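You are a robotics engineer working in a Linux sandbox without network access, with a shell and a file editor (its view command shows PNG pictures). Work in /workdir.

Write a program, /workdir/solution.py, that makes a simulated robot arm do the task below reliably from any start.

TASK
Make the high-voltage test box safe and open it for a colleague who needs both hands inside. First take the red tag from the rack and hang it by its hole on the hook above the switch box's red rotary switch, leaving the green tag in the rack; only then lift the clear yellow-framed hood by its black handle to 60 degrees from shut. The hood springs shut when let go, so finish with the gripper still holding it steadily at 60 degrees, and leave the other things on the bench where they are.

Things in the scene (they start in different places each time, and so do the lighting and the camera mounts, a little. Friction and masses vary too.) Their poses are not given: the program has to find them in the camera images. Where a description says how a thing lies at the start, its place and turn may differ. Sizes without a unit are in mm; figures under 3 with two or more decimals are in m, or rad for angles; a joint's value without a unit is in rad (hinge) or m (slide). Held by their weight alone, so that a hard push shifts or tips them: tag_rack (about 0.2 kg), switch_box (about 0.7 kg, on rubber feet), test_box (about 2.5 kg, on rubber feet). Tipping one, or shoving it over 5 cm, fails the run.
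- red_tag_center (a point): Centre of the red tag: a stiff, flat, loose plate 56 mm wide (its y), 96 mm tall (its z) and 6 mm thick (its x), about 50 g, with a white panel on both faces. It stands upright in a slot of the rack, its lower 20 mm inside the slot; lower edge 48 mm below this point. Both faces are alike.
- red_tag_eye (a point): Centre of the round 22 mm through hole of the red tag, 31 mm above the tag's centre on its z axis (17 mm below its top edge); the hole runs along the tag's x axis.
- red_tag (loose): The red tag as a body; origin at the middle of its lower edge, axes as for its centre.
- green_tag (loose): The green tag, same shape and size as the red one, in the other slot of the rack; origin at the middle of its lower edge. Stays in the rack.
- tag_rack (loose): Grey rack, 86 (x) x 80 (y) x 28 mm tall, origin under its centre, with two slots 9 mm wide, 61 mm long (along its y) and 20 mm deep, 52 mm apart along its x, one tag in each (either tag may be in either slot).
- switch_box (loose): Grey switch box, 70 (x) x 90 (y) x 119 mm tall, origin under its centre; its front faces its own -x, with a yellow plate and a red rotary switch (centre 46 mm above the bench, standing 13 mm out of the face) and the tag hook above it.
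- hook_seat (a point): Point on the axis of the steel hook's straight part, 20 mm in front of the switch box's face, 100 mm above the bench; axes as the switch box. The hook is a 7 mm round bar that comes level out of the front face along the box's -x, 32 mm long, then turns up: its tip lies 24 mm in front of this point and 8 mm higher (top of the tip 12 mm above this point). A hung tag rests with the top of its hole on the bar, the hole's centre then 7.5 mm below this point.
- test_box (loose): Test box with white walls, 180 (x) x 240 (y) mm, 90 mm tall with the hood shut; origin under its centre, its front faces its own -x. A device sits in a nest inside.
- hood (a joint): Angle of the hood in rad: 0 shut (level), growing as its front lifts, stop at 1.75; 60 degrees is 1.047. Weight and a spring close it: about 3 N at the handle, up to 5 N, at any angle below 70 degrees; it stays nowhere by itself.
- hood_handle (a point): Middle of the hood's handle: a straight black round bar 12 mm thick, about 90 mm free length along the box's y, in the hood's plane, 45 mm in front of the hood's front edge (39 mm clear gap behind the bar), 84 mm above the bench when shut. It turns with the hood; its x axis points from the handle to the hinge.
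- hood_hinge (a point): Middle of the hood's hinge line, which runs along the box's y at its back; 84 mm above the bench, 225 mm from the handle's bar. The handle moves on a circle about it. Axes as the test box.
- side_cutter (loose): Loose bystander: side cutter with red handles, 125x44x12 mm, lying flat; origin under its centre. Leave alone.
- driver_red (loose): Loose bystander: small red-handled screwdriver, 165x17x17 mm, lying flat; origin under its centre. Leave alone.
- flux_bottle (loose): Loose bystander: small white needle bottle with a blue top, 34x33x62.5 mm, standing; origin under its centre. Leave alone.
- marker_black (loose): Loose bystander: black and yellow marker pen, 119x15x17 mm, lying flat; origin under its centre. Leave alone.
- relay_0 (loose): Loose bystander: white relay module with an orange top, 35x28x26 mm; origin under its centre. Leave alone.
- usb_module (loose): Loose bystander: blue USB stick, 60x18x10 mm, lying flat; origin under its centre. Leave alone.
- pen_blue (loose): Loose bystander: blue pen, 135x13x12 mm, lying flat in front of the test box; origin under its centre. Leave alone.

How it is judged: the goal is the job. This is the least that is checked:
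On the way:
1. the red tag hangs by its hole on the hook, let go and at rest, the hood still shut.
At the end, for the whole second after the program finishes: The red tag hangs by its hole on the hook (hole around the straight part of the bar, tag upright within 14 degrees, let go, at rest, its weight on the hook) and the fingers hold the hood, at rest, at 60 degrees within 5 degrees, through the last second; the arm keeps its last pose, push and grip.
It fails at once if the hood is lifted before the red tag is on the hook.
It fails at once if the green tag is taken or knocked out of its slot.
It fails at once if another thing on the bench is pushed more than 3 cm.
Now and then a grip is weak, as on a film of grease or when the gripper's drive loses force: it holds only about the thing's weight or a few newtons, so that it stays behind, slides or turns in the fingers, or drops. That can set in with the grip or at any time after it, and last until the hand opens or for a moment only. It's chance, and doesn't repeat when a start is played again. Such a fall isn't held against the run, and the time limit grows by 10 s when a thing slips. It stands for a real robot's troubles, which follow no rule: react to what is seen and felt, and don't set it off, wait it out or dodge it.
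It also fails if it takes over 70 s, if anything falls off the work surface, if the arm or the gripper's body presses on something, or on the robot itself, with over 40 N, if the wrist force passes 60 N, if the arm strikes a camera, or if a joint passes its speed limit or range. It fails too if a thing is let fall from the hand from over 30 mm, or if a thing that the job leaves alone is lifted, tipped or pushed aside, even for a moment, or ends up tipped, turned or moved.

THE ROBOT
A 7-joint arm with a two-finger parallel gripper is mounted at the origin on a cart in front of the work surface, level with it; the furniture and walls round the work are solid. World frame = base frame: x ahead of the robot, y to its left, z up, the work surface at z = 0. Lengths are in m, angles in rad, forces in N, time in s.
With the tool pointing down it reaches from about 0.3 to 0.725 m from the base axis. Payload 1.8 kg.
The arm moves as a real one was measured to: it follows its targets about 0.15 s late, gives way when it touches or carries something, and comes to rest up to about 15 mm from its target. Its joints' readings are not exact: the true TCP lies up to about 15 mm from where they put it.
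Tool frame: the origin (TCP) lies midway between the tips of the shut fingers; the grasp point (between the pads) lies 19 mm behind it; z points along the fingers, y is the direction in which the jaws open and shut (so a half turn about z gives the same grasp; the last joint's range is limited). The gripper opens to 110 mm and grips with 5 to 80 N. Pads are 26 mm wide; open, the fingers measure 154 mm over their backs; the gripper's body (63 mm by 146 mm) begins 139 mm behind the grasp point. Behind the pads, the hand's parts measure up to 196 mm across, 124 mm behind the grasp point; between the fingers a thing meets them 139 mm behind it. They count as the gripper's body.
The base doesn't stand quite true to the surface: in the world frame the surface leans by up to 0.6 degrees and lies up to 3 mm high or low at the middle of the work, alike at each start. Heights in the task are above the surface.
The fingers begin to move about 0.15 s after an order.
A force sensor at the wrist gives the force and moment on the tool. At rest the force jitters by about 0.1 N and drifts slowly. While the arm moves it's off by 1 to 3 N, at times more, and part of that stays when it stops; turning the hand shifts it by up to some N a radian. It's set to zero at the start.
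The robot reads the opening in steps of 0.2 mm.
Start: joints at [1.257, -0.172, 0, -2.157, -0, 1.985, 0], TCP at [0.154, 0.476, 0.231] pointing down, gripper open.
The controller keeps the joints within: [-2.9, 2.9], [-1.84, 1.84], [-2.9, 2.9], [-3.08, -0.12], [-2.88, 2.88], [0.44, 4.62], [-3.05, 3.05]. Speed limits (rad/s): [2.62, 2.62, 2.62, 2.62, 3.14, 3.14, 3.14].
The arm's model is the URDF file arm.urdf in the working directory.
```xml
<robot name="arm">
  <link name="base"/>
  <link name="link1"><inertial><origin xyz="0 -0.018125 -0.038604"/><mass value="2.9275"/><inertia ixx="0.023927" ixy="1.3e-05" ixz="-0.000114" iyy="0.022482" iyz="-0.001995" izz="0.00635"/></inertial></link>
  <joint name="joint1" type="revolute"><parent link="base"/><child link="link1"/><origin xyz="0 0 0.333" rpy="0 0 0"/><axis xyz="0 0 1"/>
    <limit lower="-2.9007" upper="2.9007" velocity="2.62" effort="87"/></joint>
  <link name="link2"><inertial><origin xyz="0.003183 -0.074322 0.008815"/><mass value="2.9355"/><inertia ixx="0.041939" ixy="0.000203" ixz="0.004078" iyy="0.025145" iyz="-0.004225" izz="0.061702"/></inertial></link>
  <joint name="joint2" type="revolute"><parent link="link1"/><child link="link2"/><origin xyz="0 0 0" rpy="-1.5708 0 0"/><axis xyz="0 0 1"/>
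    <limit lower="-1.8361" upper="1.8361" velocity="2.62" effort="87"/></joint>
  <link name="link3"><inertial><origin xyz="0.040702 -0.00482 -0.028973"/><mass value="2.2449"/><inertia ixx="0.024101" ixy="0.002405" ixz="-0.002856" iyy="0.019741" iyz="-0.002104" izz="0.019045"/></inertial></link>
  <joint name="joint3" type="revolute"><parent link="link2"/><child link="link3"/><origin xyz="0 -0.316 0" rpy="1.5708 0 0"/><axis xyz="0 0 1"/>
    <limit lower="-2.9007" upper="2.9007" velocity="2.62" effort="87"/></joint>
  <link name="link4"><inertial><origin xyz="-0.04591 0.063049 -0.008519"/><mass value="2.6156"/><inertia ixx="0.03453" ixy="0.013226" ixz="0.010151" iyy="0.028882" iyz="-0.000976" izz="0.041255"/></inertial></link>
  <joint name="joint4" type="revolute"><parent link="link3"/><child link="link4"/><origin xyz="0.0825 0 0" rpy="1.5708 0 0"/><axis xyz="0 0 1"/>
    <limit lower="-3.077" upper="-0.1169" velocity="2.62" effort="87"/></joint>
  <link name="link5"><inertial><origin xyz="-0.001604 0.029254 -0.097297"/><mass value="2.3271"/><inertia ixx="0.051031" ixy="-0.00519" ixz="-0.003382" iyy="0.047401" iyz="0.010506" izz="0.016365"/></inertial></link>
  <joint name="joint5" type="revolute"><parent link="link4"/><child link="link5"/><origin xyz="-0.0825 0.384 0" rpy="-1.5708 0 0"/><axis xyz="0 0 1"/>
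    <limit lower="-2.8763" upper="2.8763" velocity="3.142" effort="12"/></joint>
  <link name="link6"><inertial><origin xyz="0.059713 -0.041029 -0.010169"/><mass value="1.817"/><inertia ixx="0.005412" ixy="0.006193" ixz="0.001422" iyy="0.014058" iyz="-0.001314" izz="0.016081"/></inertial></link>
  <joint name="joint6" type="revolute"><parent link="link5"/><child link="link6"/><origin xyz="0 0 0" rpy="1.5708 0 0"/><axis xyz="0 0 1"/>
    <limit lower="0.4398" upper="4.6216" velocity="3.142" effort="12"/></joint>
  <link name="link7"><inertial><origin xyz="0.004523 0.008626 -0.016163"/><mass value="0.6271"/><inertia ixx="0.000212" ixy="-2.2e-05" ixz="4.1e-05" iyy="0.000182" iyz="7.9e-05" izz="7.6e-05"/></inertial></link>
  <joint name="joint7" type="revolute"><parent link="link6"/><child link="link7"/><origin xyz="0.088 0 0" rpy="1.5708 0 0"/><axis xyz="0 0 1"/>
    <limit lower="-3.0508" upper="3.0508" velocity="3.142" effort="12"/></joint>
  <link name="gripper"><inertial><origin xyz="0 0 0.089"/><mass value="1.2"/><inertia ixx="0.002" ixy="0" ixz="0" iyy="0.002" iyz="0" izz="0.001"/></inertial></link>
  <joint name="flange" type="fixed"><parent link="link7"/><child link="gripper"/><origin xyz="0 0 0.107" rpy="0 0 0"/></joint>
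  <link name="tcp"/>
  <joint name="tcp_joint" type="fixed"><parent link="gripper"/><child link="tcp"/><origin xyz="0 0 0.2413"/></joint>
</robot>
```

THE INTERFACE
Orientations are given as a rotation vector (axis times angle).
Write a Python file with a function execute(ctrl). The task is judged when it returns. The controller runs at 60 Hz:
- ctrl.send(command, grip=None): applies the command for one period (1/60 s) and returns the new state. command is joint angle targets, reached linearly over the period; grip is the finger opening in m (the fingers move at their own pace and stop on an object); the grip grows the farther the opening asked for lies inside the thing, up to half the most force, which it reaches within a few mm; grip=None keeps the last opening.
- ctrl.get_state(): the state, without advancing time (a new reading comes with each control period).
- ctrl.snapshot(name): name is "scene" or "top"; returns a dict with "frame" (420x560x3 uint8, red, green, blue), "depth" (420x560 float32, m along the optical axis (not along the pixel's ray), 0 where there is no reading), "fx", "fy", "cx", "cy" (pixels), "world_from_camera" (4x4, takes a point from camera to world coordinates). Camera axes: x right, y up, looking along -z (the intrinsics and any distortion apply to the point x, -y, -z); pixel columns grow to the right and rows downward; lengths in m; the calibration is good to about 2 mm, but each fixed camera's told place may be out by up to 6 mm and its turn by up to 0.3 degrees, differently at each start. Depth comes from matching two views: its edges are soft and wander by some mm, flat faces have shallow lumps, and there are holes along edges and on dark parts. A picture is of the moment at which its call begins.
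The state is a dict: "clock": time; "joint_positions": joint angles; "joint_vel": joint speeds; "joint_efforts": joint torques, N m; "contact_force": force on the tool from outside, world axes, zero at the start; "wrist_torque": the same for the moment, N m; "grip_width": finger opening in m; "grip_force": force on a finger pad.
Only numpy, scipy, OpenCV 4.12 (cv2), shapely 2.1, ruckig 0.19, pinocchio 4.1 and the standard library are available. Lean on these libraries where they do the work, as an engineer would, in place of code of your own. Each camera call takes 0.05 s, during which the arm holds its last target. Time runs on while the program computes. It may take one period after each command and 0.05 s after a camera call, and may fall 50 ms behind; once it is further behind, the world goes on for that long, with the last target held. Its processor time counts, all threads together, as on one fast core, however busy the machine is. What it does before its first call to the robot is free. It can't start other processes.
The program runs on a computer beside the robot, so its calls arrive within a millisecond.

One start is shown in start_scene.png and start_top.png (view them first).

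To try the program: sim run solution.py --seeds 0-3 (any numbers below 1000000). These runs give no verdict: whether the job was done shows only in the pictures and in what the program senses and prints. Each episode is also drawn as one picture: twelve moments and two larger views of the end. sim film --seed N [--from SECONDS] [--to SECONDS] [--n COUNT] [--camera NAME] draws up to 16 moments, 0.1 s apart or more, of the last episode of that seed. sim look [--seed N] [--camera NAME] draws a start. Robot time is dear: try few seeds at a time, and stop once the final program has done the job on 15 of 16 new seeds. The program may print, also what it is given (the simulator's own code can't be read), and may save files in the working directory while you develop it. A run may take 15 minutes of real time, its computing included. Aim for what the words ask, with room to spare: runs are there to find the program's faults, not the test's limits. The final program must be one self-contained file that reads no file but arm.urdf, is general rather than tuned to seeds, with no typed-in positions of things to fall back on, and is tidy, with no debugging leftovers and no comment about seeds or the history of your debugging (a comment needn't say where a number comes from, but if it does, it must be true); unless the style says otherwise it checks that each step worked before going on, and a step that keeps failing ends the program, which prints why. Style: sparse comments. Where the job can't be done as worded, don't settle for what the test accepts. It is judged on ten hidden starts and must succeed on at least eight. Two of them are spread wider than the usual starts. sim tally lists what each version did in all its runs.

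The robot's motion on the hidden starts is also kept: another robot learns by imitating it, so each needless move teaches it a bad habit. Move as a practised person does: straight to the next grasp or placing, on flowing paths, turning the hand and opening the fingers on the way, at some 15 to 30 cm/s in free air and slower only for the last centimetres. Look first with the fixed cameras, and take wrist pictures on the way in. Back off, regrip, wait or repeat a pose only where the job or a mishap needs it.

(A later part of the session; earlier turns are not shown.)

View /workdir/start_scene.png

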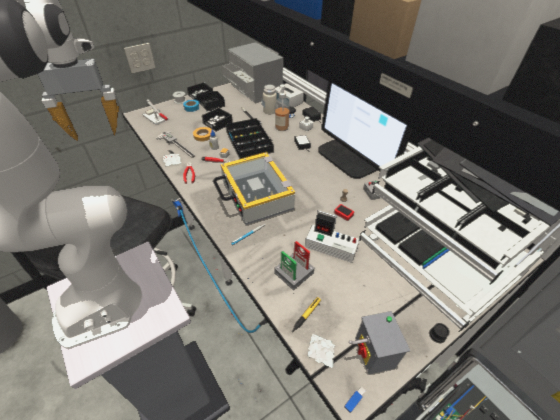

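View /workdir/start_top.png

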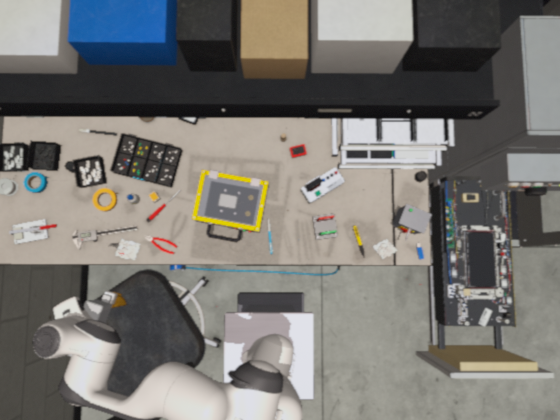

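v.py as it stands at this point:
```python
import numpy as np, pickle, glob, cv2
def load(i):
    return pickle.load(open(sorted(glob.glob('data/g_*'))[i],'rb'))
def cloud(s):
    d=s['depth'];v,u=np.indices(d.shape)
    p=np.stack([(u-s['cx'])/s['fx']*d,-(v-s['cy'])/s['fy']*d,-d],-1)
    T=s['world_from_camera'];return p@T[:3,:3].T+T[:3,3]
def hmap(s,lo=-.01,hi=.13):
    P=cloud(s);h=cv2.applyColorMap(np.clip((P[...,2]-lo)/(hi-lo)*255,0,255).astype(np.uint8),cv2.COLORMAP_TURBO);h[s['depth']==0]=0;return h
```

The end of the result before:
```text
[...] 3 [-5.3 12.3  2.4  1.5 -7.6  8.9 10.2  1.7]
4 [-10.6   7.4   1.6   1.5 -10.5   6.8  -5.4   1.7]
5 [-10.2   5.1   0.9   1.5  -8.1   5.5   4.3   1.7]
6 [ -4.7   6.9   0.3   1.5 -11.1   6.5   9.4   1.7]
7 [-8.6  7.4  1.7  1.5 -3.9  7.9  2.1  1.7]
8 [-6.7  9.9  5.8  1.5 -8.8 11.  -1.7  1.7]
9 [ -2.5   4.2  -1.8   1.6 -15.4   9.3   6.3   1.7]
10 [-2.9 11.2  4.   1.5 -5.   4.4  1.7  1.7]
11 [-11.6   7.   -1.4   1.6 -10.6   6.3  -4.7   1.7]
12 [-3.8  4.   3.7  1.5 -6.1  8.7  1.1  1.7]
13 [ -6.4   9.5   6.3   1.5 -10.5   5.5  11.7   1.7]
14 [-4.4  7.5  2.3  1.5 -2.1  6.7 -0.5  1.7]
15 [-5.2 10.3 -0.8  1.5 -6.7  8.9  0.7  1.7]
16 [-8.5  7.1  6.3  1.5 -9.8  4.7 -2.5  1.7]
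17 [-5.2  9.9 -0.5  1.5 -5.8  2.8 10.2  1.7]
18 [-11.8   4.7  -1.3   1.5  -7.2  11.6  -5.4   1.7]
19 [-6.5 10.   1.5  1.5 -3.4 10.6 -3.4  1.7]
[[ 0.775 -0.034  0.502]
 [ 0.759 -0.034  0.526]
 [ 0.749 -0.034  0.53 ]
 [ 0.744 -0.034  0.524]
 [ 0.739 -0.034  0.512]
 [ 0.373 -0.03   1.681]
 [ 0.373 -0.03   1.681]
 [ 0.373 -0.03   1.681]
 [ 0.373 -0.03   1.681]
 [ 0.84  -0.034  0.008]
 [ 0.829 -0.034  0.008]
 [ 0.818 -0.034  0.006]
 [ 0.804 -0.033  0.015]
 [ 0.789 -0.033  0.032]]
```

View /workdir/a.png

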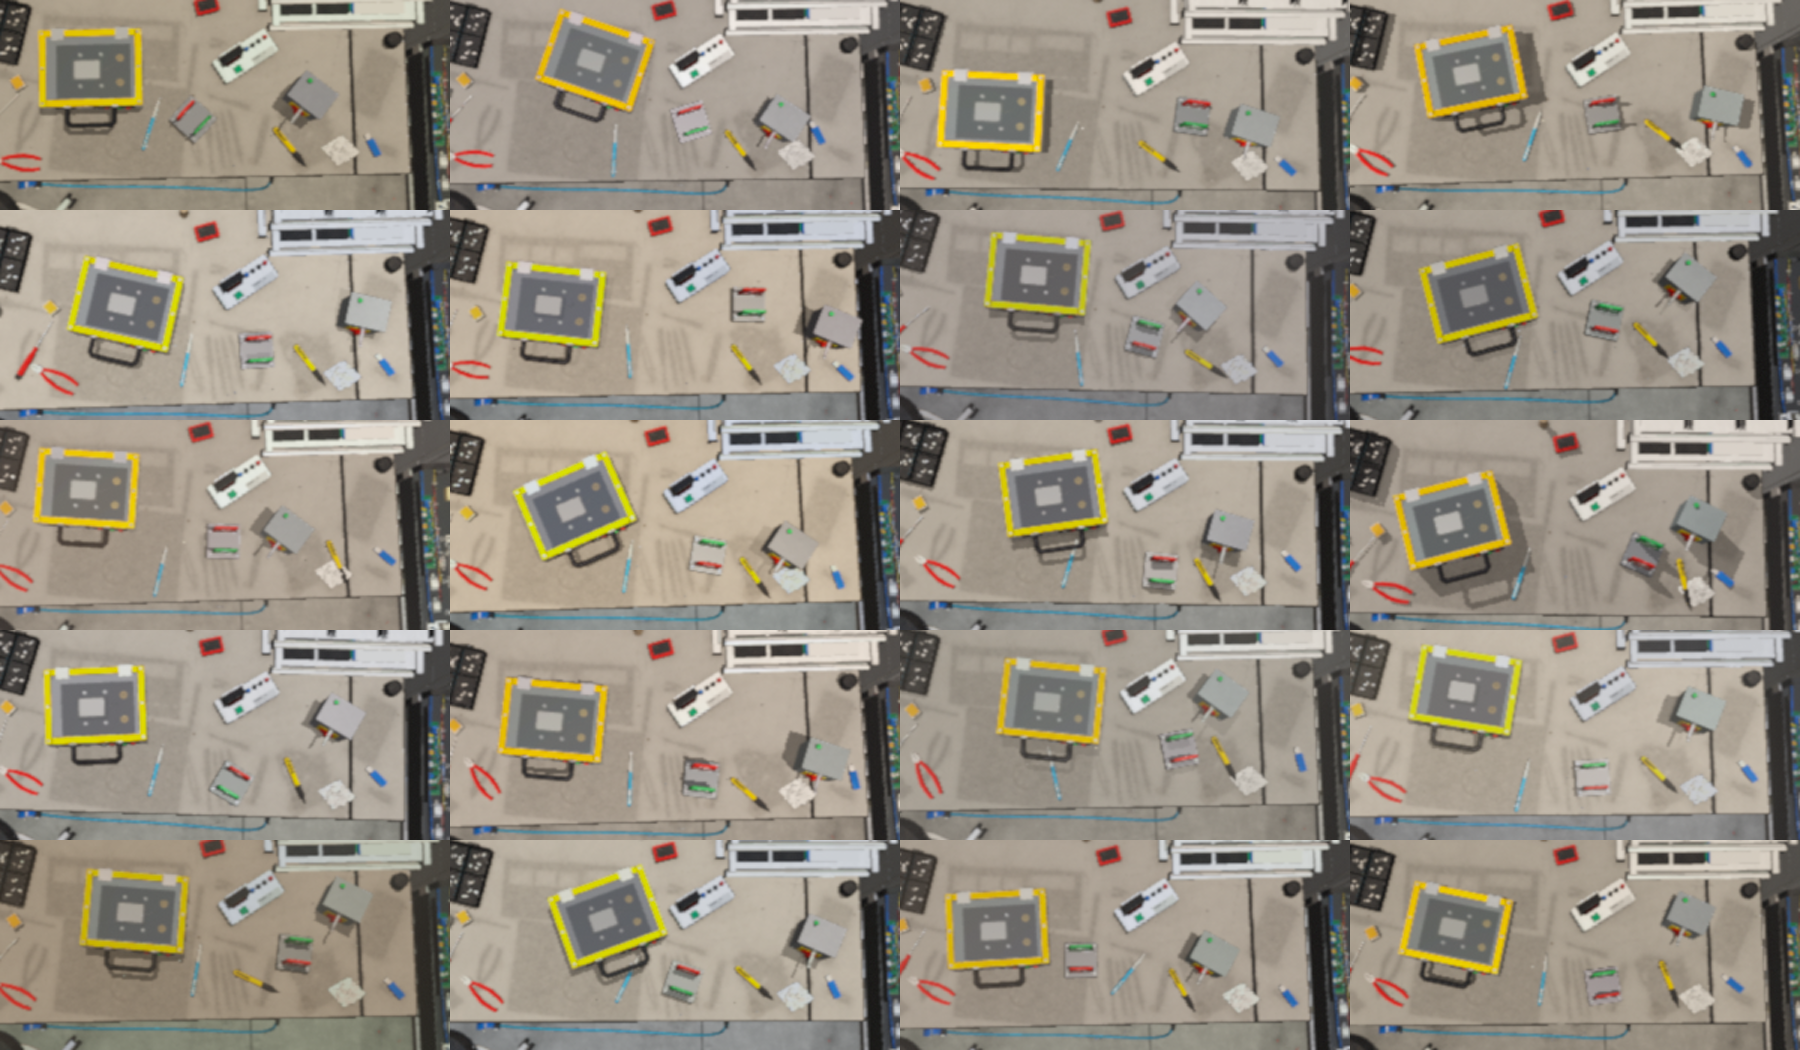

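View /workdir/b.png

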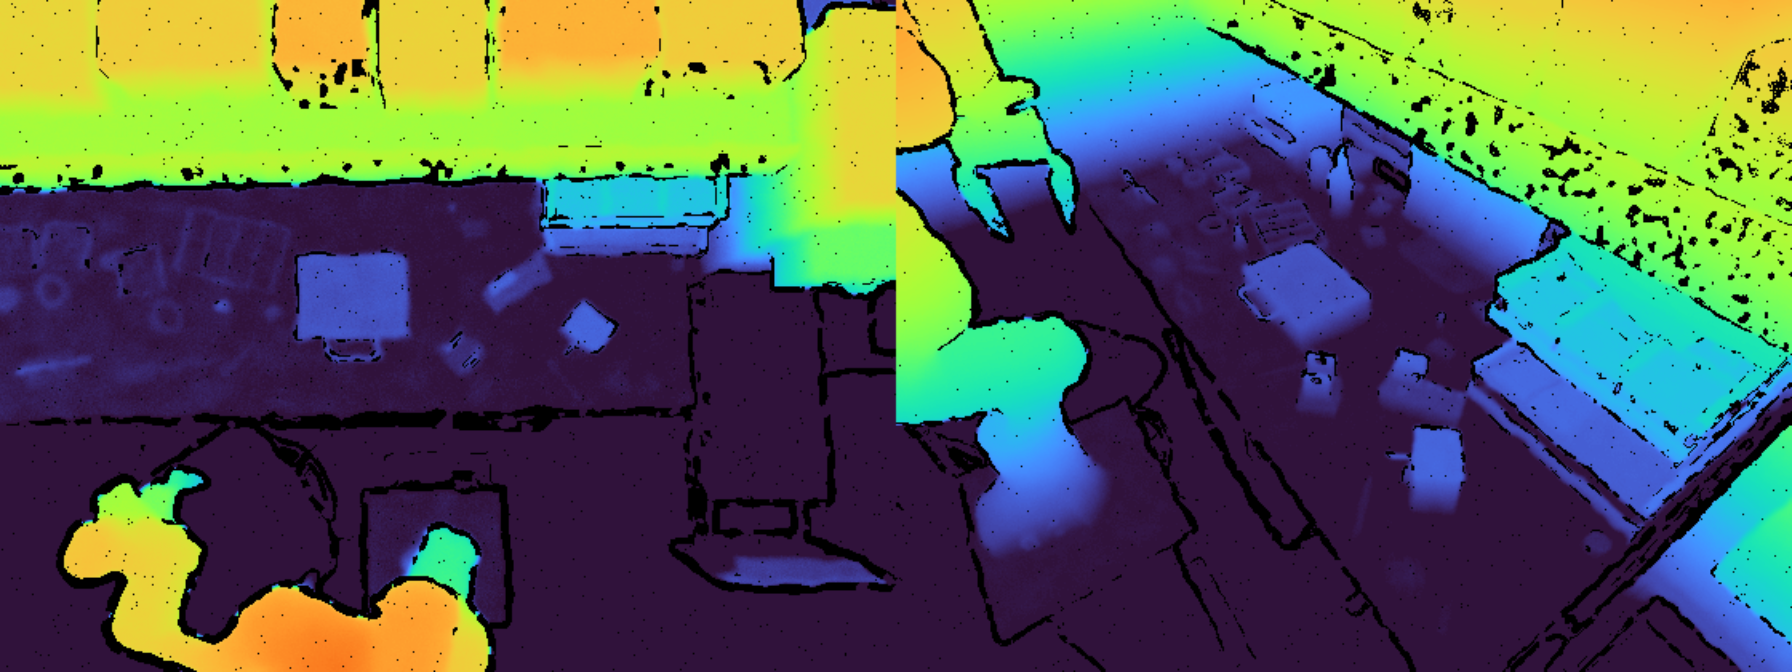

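```bash
cd /workdir; cat > p0.py <<'E'
import numpy as np, cv2
from scipy.spatial.transform import Rotation as Rot
from scipy import ndimage
class View:
    def __init__(s,snap,fix=np.eye(4)):
        s.rgb=snap['frame'];s.depth=snap['depth'];s.f=snap['fx'];s.c=np.array([snap['cx'],snap['cy']]);s.T=fix@snap['world_from_camera']
    def cloud(s):
        d=s.depth;v,u=np.indices(d.shape)
        p=np.stack([(u-s.c[0])/s.f*d,-(v-s.c[1])/s.f*d,-d],-1)@s.T[:3,:3].T+s.T[:3,3];p[d==0]=np.nan;return p
    def project(s,P):
        p=(P-s.T[:3,3])@s.T[:3,:3];return s.c+s.f*p[...,:2]*[1,-1]/-p[...,2:]
def level(snap):
    P=View(snap).cloud().reshape(-1,3);P=P[(abs(P[:,2])<.03)&(P[:,0]>.36)&(P[:,0]<.75)&(abs(P[:,1]+.15)<.5)];k=np.ones(len(P),bool)
    A=np.c_[P[:,:2],np.ones(len(P))]
    for th in (.008,.004,.003,.003,.003):
        c=np.linalg.lstsq(A[k],P[k,2],rcond=None)[0];k=abs(P[:,2]-A@c)<th
    T=np.eye(4);T[:3,:3]=Rot.from_rotvec([-c[1],c[0],0]).as_matrix();T[2,3]=-c[2];return T
def coarse(top):
    P=top.cloud();z=P[...,2];hsv=cv2.cvtColor(top.rgb,cv2.COLOR_RGB2HSV)
    out={}
    for name,h,size in (('sw',.119,(.07,.09)),('box',.088,(.18,.24))):
        m=(abs(z-h)<.009).astype(np.uint8);m=cv2.morphologyEx(m,cv2.MORPH_CLOSE,np.ones((3,3)));m=cv2.morphologyEx(m,cv2.MORPH_OPEN,np.ones((5,5)))
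        n,l=cv2.connectedComponents(m);best=None
        for i in range(1,n):
            p=P[(l==i)&(abs(z-h)<.009)][:,:2]
            if len(p)<30: continue
            c,(w,hh),a=cv2.minAreaRect(p.astype(np.float32))
            if w>hh: w,hh,a=hh,w,a+90
            e=abs(w-size[0])+abs(hh-size[1])
            if best is None or e<best[0]: best=(e,*c,np.radians((a+90)%180-90),w,hh)
        out[name]=best[1:]
    r,g,b=top.rgb.astype(float).transpose(2,0,1)
    for name,col in (('red',r-np.maximum(g,b)),('green',g-np.maximum(r,b))):
        m=(col>25)
        n,l=cv2.connectedComponents(m.astype(np.uint8));c=[]
        for i in range(1,n):
            v,u=np.nonzero(l==i)
            if len(v)<12: continue
            zz=z[v,u];zz=zz[np.isfinite(zz)]
            if len(zz)<3 or not .05<np.percentile(zz,85)<.115: continue
            d=np.c_[(u-top.c[0])/top.f,-(v-top.c[1])/top.f,-np.ones(len(u))]@top.T[:3,:3].T
            p=(top.T[:3,3]+d*((.09-top.T[2,3])/d[:,2:]))[:,:2]
            w,V=np.linalg.eigh(np.cov(p.T))
            if .012<w[1]**.5<.024: c.append((*p.mean(0),np.arctan(V[1,0]/V[0,0])))
        out[name]=c
    return out
E
python - <<'E'
from v import *
from p0 import *
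a=[];b=[]
for i in range(20):
    g=load(i);top=View(g['top'][0],level(g['top'][0]));sc=View(g['scene'][0],level(g['scene'][0]))
    o=coarse(top);print(i,{k:np.round(v,3).tolist() for k,v in o.items()})
    if i<10:
      col=[]
      for vw,p,w in ((sc,[*o['sw'][:2],.07],40),(top,[*o['sw'][:2],.1],25),(sc,[*o['red'][0][:2],.05],35),(top,[*o['red'][0][:2],.05],25)):
        u,v=vw.project(np.array(p)).astype(int);col.append(cv2.resize(cv2.getRectSubPix(vw.rgb,(2*w+1,2*w+1),(int(u),int(v)))[...,::-1],(380,380),interpolation=cv2.INTER_NEAREST))
      a.append(np.vstack(col))
cv2.imwrite('a.png',np.hstack(a[5:]))
E
```

View /workdir/a.png

```text
0 {'sw': [0.497, -0.328, -0.661, 0.065, 0.082], 'box': [0.581, 0.182, -0.017, 0.181, 0.233], 'red': [[0.628, 0.072, -1.546], [0.476, -0.037, 0.826]], 'green': [[0.441, -0.075, 0.821]]}
1 {'sw': [0.461, -0.375, -0.622, 0.06, 0.081], 'box': [0.609, 0.058, -0.347, 0.183, 0.234], 'red': [[0.489, -0.165, 0.298]], 'green': [[0.439, -0.178, 0.284]]}
2 {'sw': [0.473, -0.403, -0.268, 0.065, 0.083], 'box': [0.507, 0.2, 0.003, 0.179, 0.234], 'red': [[0.525, -0.28, -0.052]], 'green': [[0.475, -0.274, -0.105]]}
3 {'sw': [0.49, -0.462, -0.059, 0.067, 0.085], 'box': [0.59, 0.121, 0.213, 0.182, 0.235], 'red': [[0.509, -0.192, 0.146]], 'green': [[0.458, -0.2, 0.11]]}
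4 {'sw': [0.514, -0.462, -0.208, 0.064, 0.085], 'box': [0.553, 0.097, -0.282, 0.181, 0.237], 'red': [[0.467, -0.211, 0.037]], 'green': [[0.415, -0.213, 0.069]]}
5 {'sw': [0.475, -0.503, -0.566, 0.066, 0.083], 'box': [0.542, 0.159, -0.128, 0.175, 0.234], 'red': [[0.563, -0.318, 0.031]], 'green': [[0.513, -0.315, 0.025]]}
6 {'sw': [0.523, -0.311, -0.776, 0.063, 0.086], 'box': [0.596, 0.071, -0.014, 0.177, 0.233], 'red': [[0.431, -0.185, -0.244]], 'green': [[0.482, -0.197, -0.242]]}
7 {'sw': [0.582, -0.41, -0.583, 0.074, 0.081], 'box': [0.554, 0.072, 0.223, 0.184, 0.235], 'red': [[0.465, -0.22, -0.174]], 'green': [[0.517, -0.231, -0.194]]}
8 {'sw': [0.48, -0.293, -0.524, 0.07, 0.085], 'box': [0.6, 0.181, -0.074, 0.176, 0.234], 'red': [[0.493, -0.149, -0.022]], 'green': [[0.442, -0.144, -0.07]]}
9 {'sw': [0.451, -0.401, -0.559, 0.069, 0.079], 'box': [0.562, 0.1, 0.34, 0.179, 0.234], 'red': [[0.414, -0.214, -0.161]], 'green': [[0.466, -0.224, -0.173]]}
10 {'sw': [0.495, -0.355, -0.39, 0.068, 0.086], 'box': [0.593, 0.06, 0.111, 0.186, 0.229], 'red': [[0.435, -0.204, -0.069]], 'green': [[0.383, -0.2, -0.085]]}
11 {'sw': [0.539, -0.414, -0.593, 0.071, 0.086], 'box': [0.53, 0.163, 0.275, 0.185, 0.234], 'red': [[0.437, -0.281, -0.35]], 'green': [[0.485, -0.3, -0.341]]}
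12 {'sw': [0.561, -0.398, -0.558, 0.063, 0.082], 'box': [0.58, 0.177, 0.048, 0.179, 0.229], 'red': [[0.426, -0.169, -0.507]], 'green': [[0.38, -0.144, -0.517]]}
13 {'sw': [0.452, -0.454, -0.386, 0.071, 0.08], 'box': [0.563, 0.164, -0.12, 0.184, 0.234], 'red': [[0.444, -0.185, -0.105]], 'green': [[0.393, -0.18, -0.118]]}
14 {'sw': [0.589, -0.345, -0.569, 0.062, 0.084], 'box': [0.581, 0.05, -0.123, 0.18, 0.23], 'red': [[0.441, -0.257, 0.152]], 'green': [[0.492, -0.249, 0.2]]}
15 {'sw': [0.559, -0.403, -0.342, 0.062, 0.087], 'box': [0.616, 0.137, -0.169, 0.186, 0.236], 'red': [[0.384, -0.165, 0.079]], 'green': [[0.436, -0.162, 0.083]]}
16 {'sw': [0.586, -0.4, -0.369, 0.065, 0.079], 'box': [0.573, 0.089, -0.093, 0.177, 0.238], 'red': [[0.446, -0.288, -0.104]], 'green': [[0.499, -0.297, -0.146]]}
17 {'sw': [0.514, -0.467, -0.451, 0.067, 0.09], 'box': [0.566, 0.033, 0.313, 0.184, 0.234], 'red': [[0.44, -0.159, -0.307]], 'green': [[0.392, -0.143, -0.321]]}
18 {'sw': [0.489, -0.332, -0.533, 0.065, 0.079], 'box': [0.559, 0.177, 0.014, 0.185, 0.24], 'red': [[0.46, -0.022, -0.001]], 'green': [[0.512, -0.022, -0.011]]}
19 {'sw': [0.58, -0.38, -0.407, 0.067, 0.09], 'box': [0.556, 0.172, -0.205, 0.182, 0.24], 'red': [[0.391, -0.188, 0.135]], 'green': [[0.442, -0.18, 0.136]]}
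```

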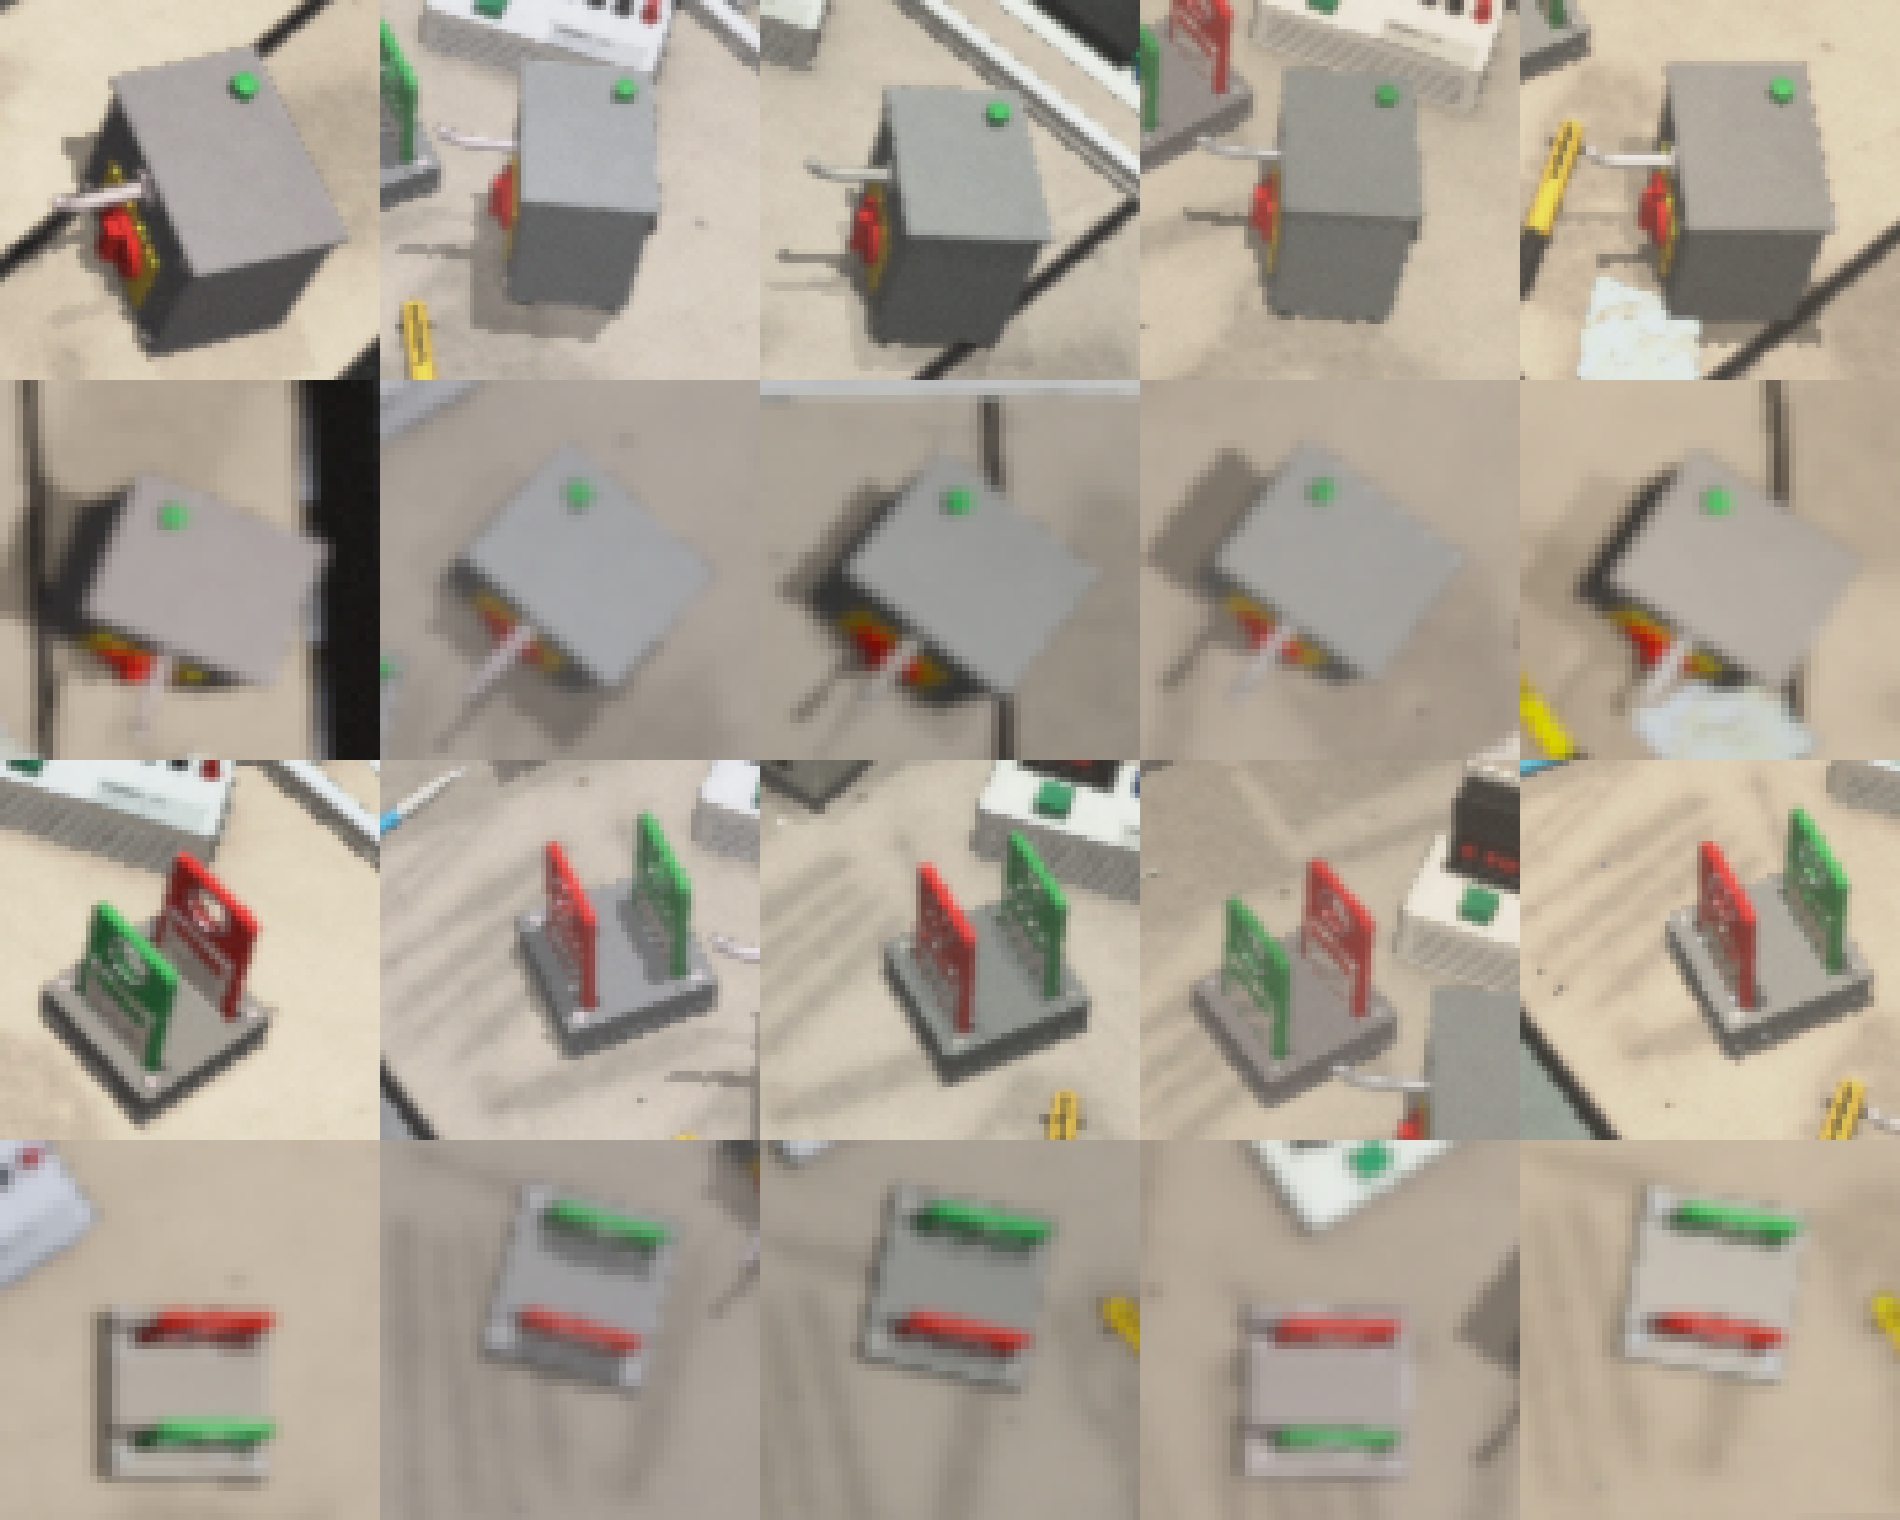

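```bash
cd /workdir; cat p0.py > e1.py; cat >> e1.py <<'E'
import pinocchio as pin, pickle, time
model=pin.buildModelFromUrdf('arm.urdf');data=model.createData();F=model.getFrameId('tcp')
def fk(q):
    pin.framesForwardKinematics(model,data,q);return data.oMf[F].homogeneous.copy()
def ik(p,R,q):
    q=q.copy()
    for _ in range(5):
        T=fk(q);e=np.r_[p-T[:3,3],pin.log3(R@T[:3,:3].T)]
        J=pin.computeFrameJacobian(model,data,q,F,pin.LOCAL_WORLD_ALIGNED);Ji=np.linalg.pinv(J)
        n=np.zeros(7);n[2]=-.05*q[2]
        q+=Ji@e+n-Ji@J@n
    return q
def down(y,t=0): return Rot.from_euler('ZYX',[y,-t,np.pi]).as_matrix()
def execute(ctrl):
    log=[];shots=[]
    s=ctrl.get_state();S={'q':s['joint_positions'].copy(),'s':s}
    def snap(n): shots.append((n,S['s'],ctrl.snapshot('scene'),ctrl.snapshot('top')))
    def send(g=None):
        S['s']=ctrl.send(S['q'],g);log.append((S['q'].copy(),S['s']))
    def move(p,R,d,g=None,w=.6):
        T=fk(S['q']);r=pin.log3(R@T[:3,:3].T);n=int(d*60)
        for i in range(1,n+1):
            t=i/n;t=t**3*(10-15*t+6*t*t);S['q']=ik(T[:3,3]+t*(np.array(p)-T[:3,3]),pin.exp3(r*t)@T[:3,:3],S['q']);send(g)
        for i in range(int(w*60)): send(g)
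    snap('start');t=shots[0][3];o=coarse(View(t,level(t)))
    x,y,a=o['red'][-1];a-=np.sign(a)*0
    move([.45,.15,.2],down(a),2.);snap('mid')
    move([x,y,.13],down(a),2.);snap('above')
    move([x,y,.055],down(a),1.);snap('down')
    move([x,y,.055],down(a),.5,.045,.8);snap('grip')
    move([x,y,.19],down(a),1.);snap('lift')
    sx,sy,sa=o['sw'][:3];n=np.array([np.cos(sa),np.sin(sa)])
    p=np.array([sx,sy])-n*(.035+.044+.02)
    move([*p,.16],down(sa),1.5);snap('over')
    move([*p,.075],down(sa),1.);snap('front')
    move([*p,.075],down(sa,.35),1.);snap('tilt')
    move([*p,.075],down(sa,-.2),1.);snap('tilt-')
    move([*p,.2],down(sa),1.)
    bx,by,ba=o['box'][:3];p=np.array([bx,by])-.135*np.array([np.cos(ba),np.sin(ba)])
    move([*p,.2],down(ba+np.pi/2),2.);snap('handle')
    pickle.dump((o,log,shots),open('data/e1_%d.pkl'%time.time_ns(),'wb'))
E
sim run e1.py --seeds 0-1; python - <<'E'
from v import *
from e1 import *
rows=[]
for f in sorted(glob.glob('data/e1_*')):
    o,log,shots=pickle.load(open(f,'rb'));r=[]
    for n,s,sc,tp in shots:
        T=fk(s['joint_positions']);v=View(sc);uv=v.project(T[:3,3]+[0,0,.03]);c=uv.round()
        im=cv2.resize(cv2.getRectSubPix(v.rgb,(91,91),tuple(c))[...,::-1],(364,364),interpolation=cv2.INTER_CUBIC)
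        for y in (-1,1):
          for z in (0,-.05,-.1):
            q=(v.project(T[:3,3]+T[:3,:3]@[0,y*s['grip_width']/2,z])-c+45.5)*4;cv2.circle(im,tuple(q.astype(int).tolist()),2,(255,0,0),-1)
        cv2.putText(im,n,(5,20),0,.7,(255,0,255),2)
        r.append(im)
        qc=[l[0] for l in log if l[1]['clock']<=s['clock']]
        if qc: print(n,((T-fk(qc[-1]))[:3,3]*1000).round(1),((s['joint_positions']-qc[-1])*1000).round(1),s['contact_force'].round(1),s['grip_width'],s['grip_force'])
    rows+=[np.hstack(r[0:5]),np.hstack(r[6:11])]
cv2.imwrite('a.png',np.vstack(rows))
E
```

View /workdir/a.png

```text
seed 0: ran (23.2 s)
  peaks (forces smoothed over 0.04 s; joint_speed as a share of its limit): {'wrist_N': 2.8, 'joint_speed': 0.5}
seed 1: ran (23.2 s)
  peaks (forces smoothed over 0.04 s; joint_speed as a share of its limit): {'wrist_N': 2.89, 'joint_speed': 0.47}
seed 0 drawn, picture: /workdir/pics/film_22_0.png
seed 1 drawn, picture: /workdir/pics/film_22_1.png
2 run
mid [-4.2 -4.2 -2.7] [ 18.6  -3.8 -17.8  -8.8 -14.5  -5.2 -16.9] [ 1.  -0.9 -0.2] 0.11046600000000001 0.0
above [-1.8 -3.1 -3.2] [ 17.5  -3.8 -16.5 -16.2 -16.   20.5  22.7] [ 0.9 -1.  -0.1] 0.11046600000000001 0.0
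down [-4.7 -1.6 -3.2] [ 17.3  12.4 -16.6  14.5 -15.3 -22.9  22.2] [ 0.9 -0.9 -0. ] 0.11046600000000001 0.0
grip [-4.1 -2.  -3. ] [ 16.2  12.4 -16.   14.5 -14.7 -21.   22.1] [ 1.1 -1.   0.2] 0.053523 39.99941133107825
lift [ 1.5 -4.6 -3.3] [ 16.1  -3.2 -14.9 -17.  -14.7  30.4  22.1] [ 1.  -1.2 -0.4] 0.053523 39.99951652840707
over [-3.3 -1.1 -4. ] [ 18.6  26.5 -17.5  28.1 -14.6 -30.7  17.4] [ 0.9 -1.2 -0.6] 0.053523 39.99952181818571
front [-4.9  0.6 -4.3] [ 18.2  15.  -17.7  13.3 -14.7 -21.4  17.5] [ 0.9 -1.2 -0.5] 0.053523 39.9994653712605
tilt [-1.7  1.9 -7. ] [  5.3  21.8 -12.6  18.8 -24.1 -26.7  25.9] [ 0.9 -1.3 -0.4] 0.053523 39.999433819755836
tilt- [ 5.   0.8 -6.8] [-13.4   3.7   9.  -14.1  19.9  34.3 -30.6] [ 0.4 -1.2 -0.8] 0.053523 39.999534691750114
handle [-6.3  0.3 -4.2] [-16.1   0.7  15.9  -7.5  17.4  -5.4  11.3] [-0.3  0.2 -0.6] 0.053523 39.999507161504084
mid [-4.6 -4.  -2.8] [ 21.2  -3.8 -17.3  -8.8 -18.6  -6.1  23.4] [-0.4  0.  -0.1] 0.11046600000000001 0.0
above [-6.4 -2.  -1. ] [ 20.4   1.4 -18.    3.7 -19.  -22.6  25.7] [-0.2 -0.1  0.1] 0.11046600000000001 0.0
down [-4.8 -2.  -3. ] [ 19.4  11.4 -17.8  11.  -19.  -22.9  26. ] [-0.2 -0.1  0. ] 0.11046600000000001 0.0
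grip [-3.2 -2.3 -2.7] [ 18.5  11.4 -17.4  10.9 -18.7 -18.2  25.7] [-0.1 -0.2  0.7] 0.052839000000000004 40.02135543209988
lift [ 2.8 -2.9 -3.5] [ 18.2  -2.7 -15.7 -16.  -18.   29.1  25. ] [-0.3 -0.2 -0.5] 0.052839000000000004 40.02224755538595
over [-7.1  0.4 -3. ] [ 17.7  -3.1 -18.6  -8.6 -13.9  -7.3 -17.9] [-1.2  0.3 -0.5] 0.052839000000000004 40.02219293671082
front [-5.  -0.8 -3.7] [ 17.6  13.9 -19.2  12.1 -13.  -20.5 -17.6] [-1.3  0.6 -0.6] 0.052839000000000004 40.02223754453109
tilt [-2.   2.1 -6.9] [ 15.   19.3  -9.8  14.7  25.6 -21.9 -33.2] [-1.2  0.6 -0.9] 0.052839000000000004 40.02217002405654
tilt- [ 1.7 -6.8 -7.3] [  9.9   8.4  -8.3 -10.6 -20.   37.1  24.3] [-1.   0.6 -0.5] 0.052839000000000004 40.02231771555909
handle [-6.   1.2 -3.9] [-16.4  -2.4  16.2 -10.6  15.5  -1.5  12.4] [ 0.2  0.2 -0.5] 0.052839000000000004 40.02231146374157
```

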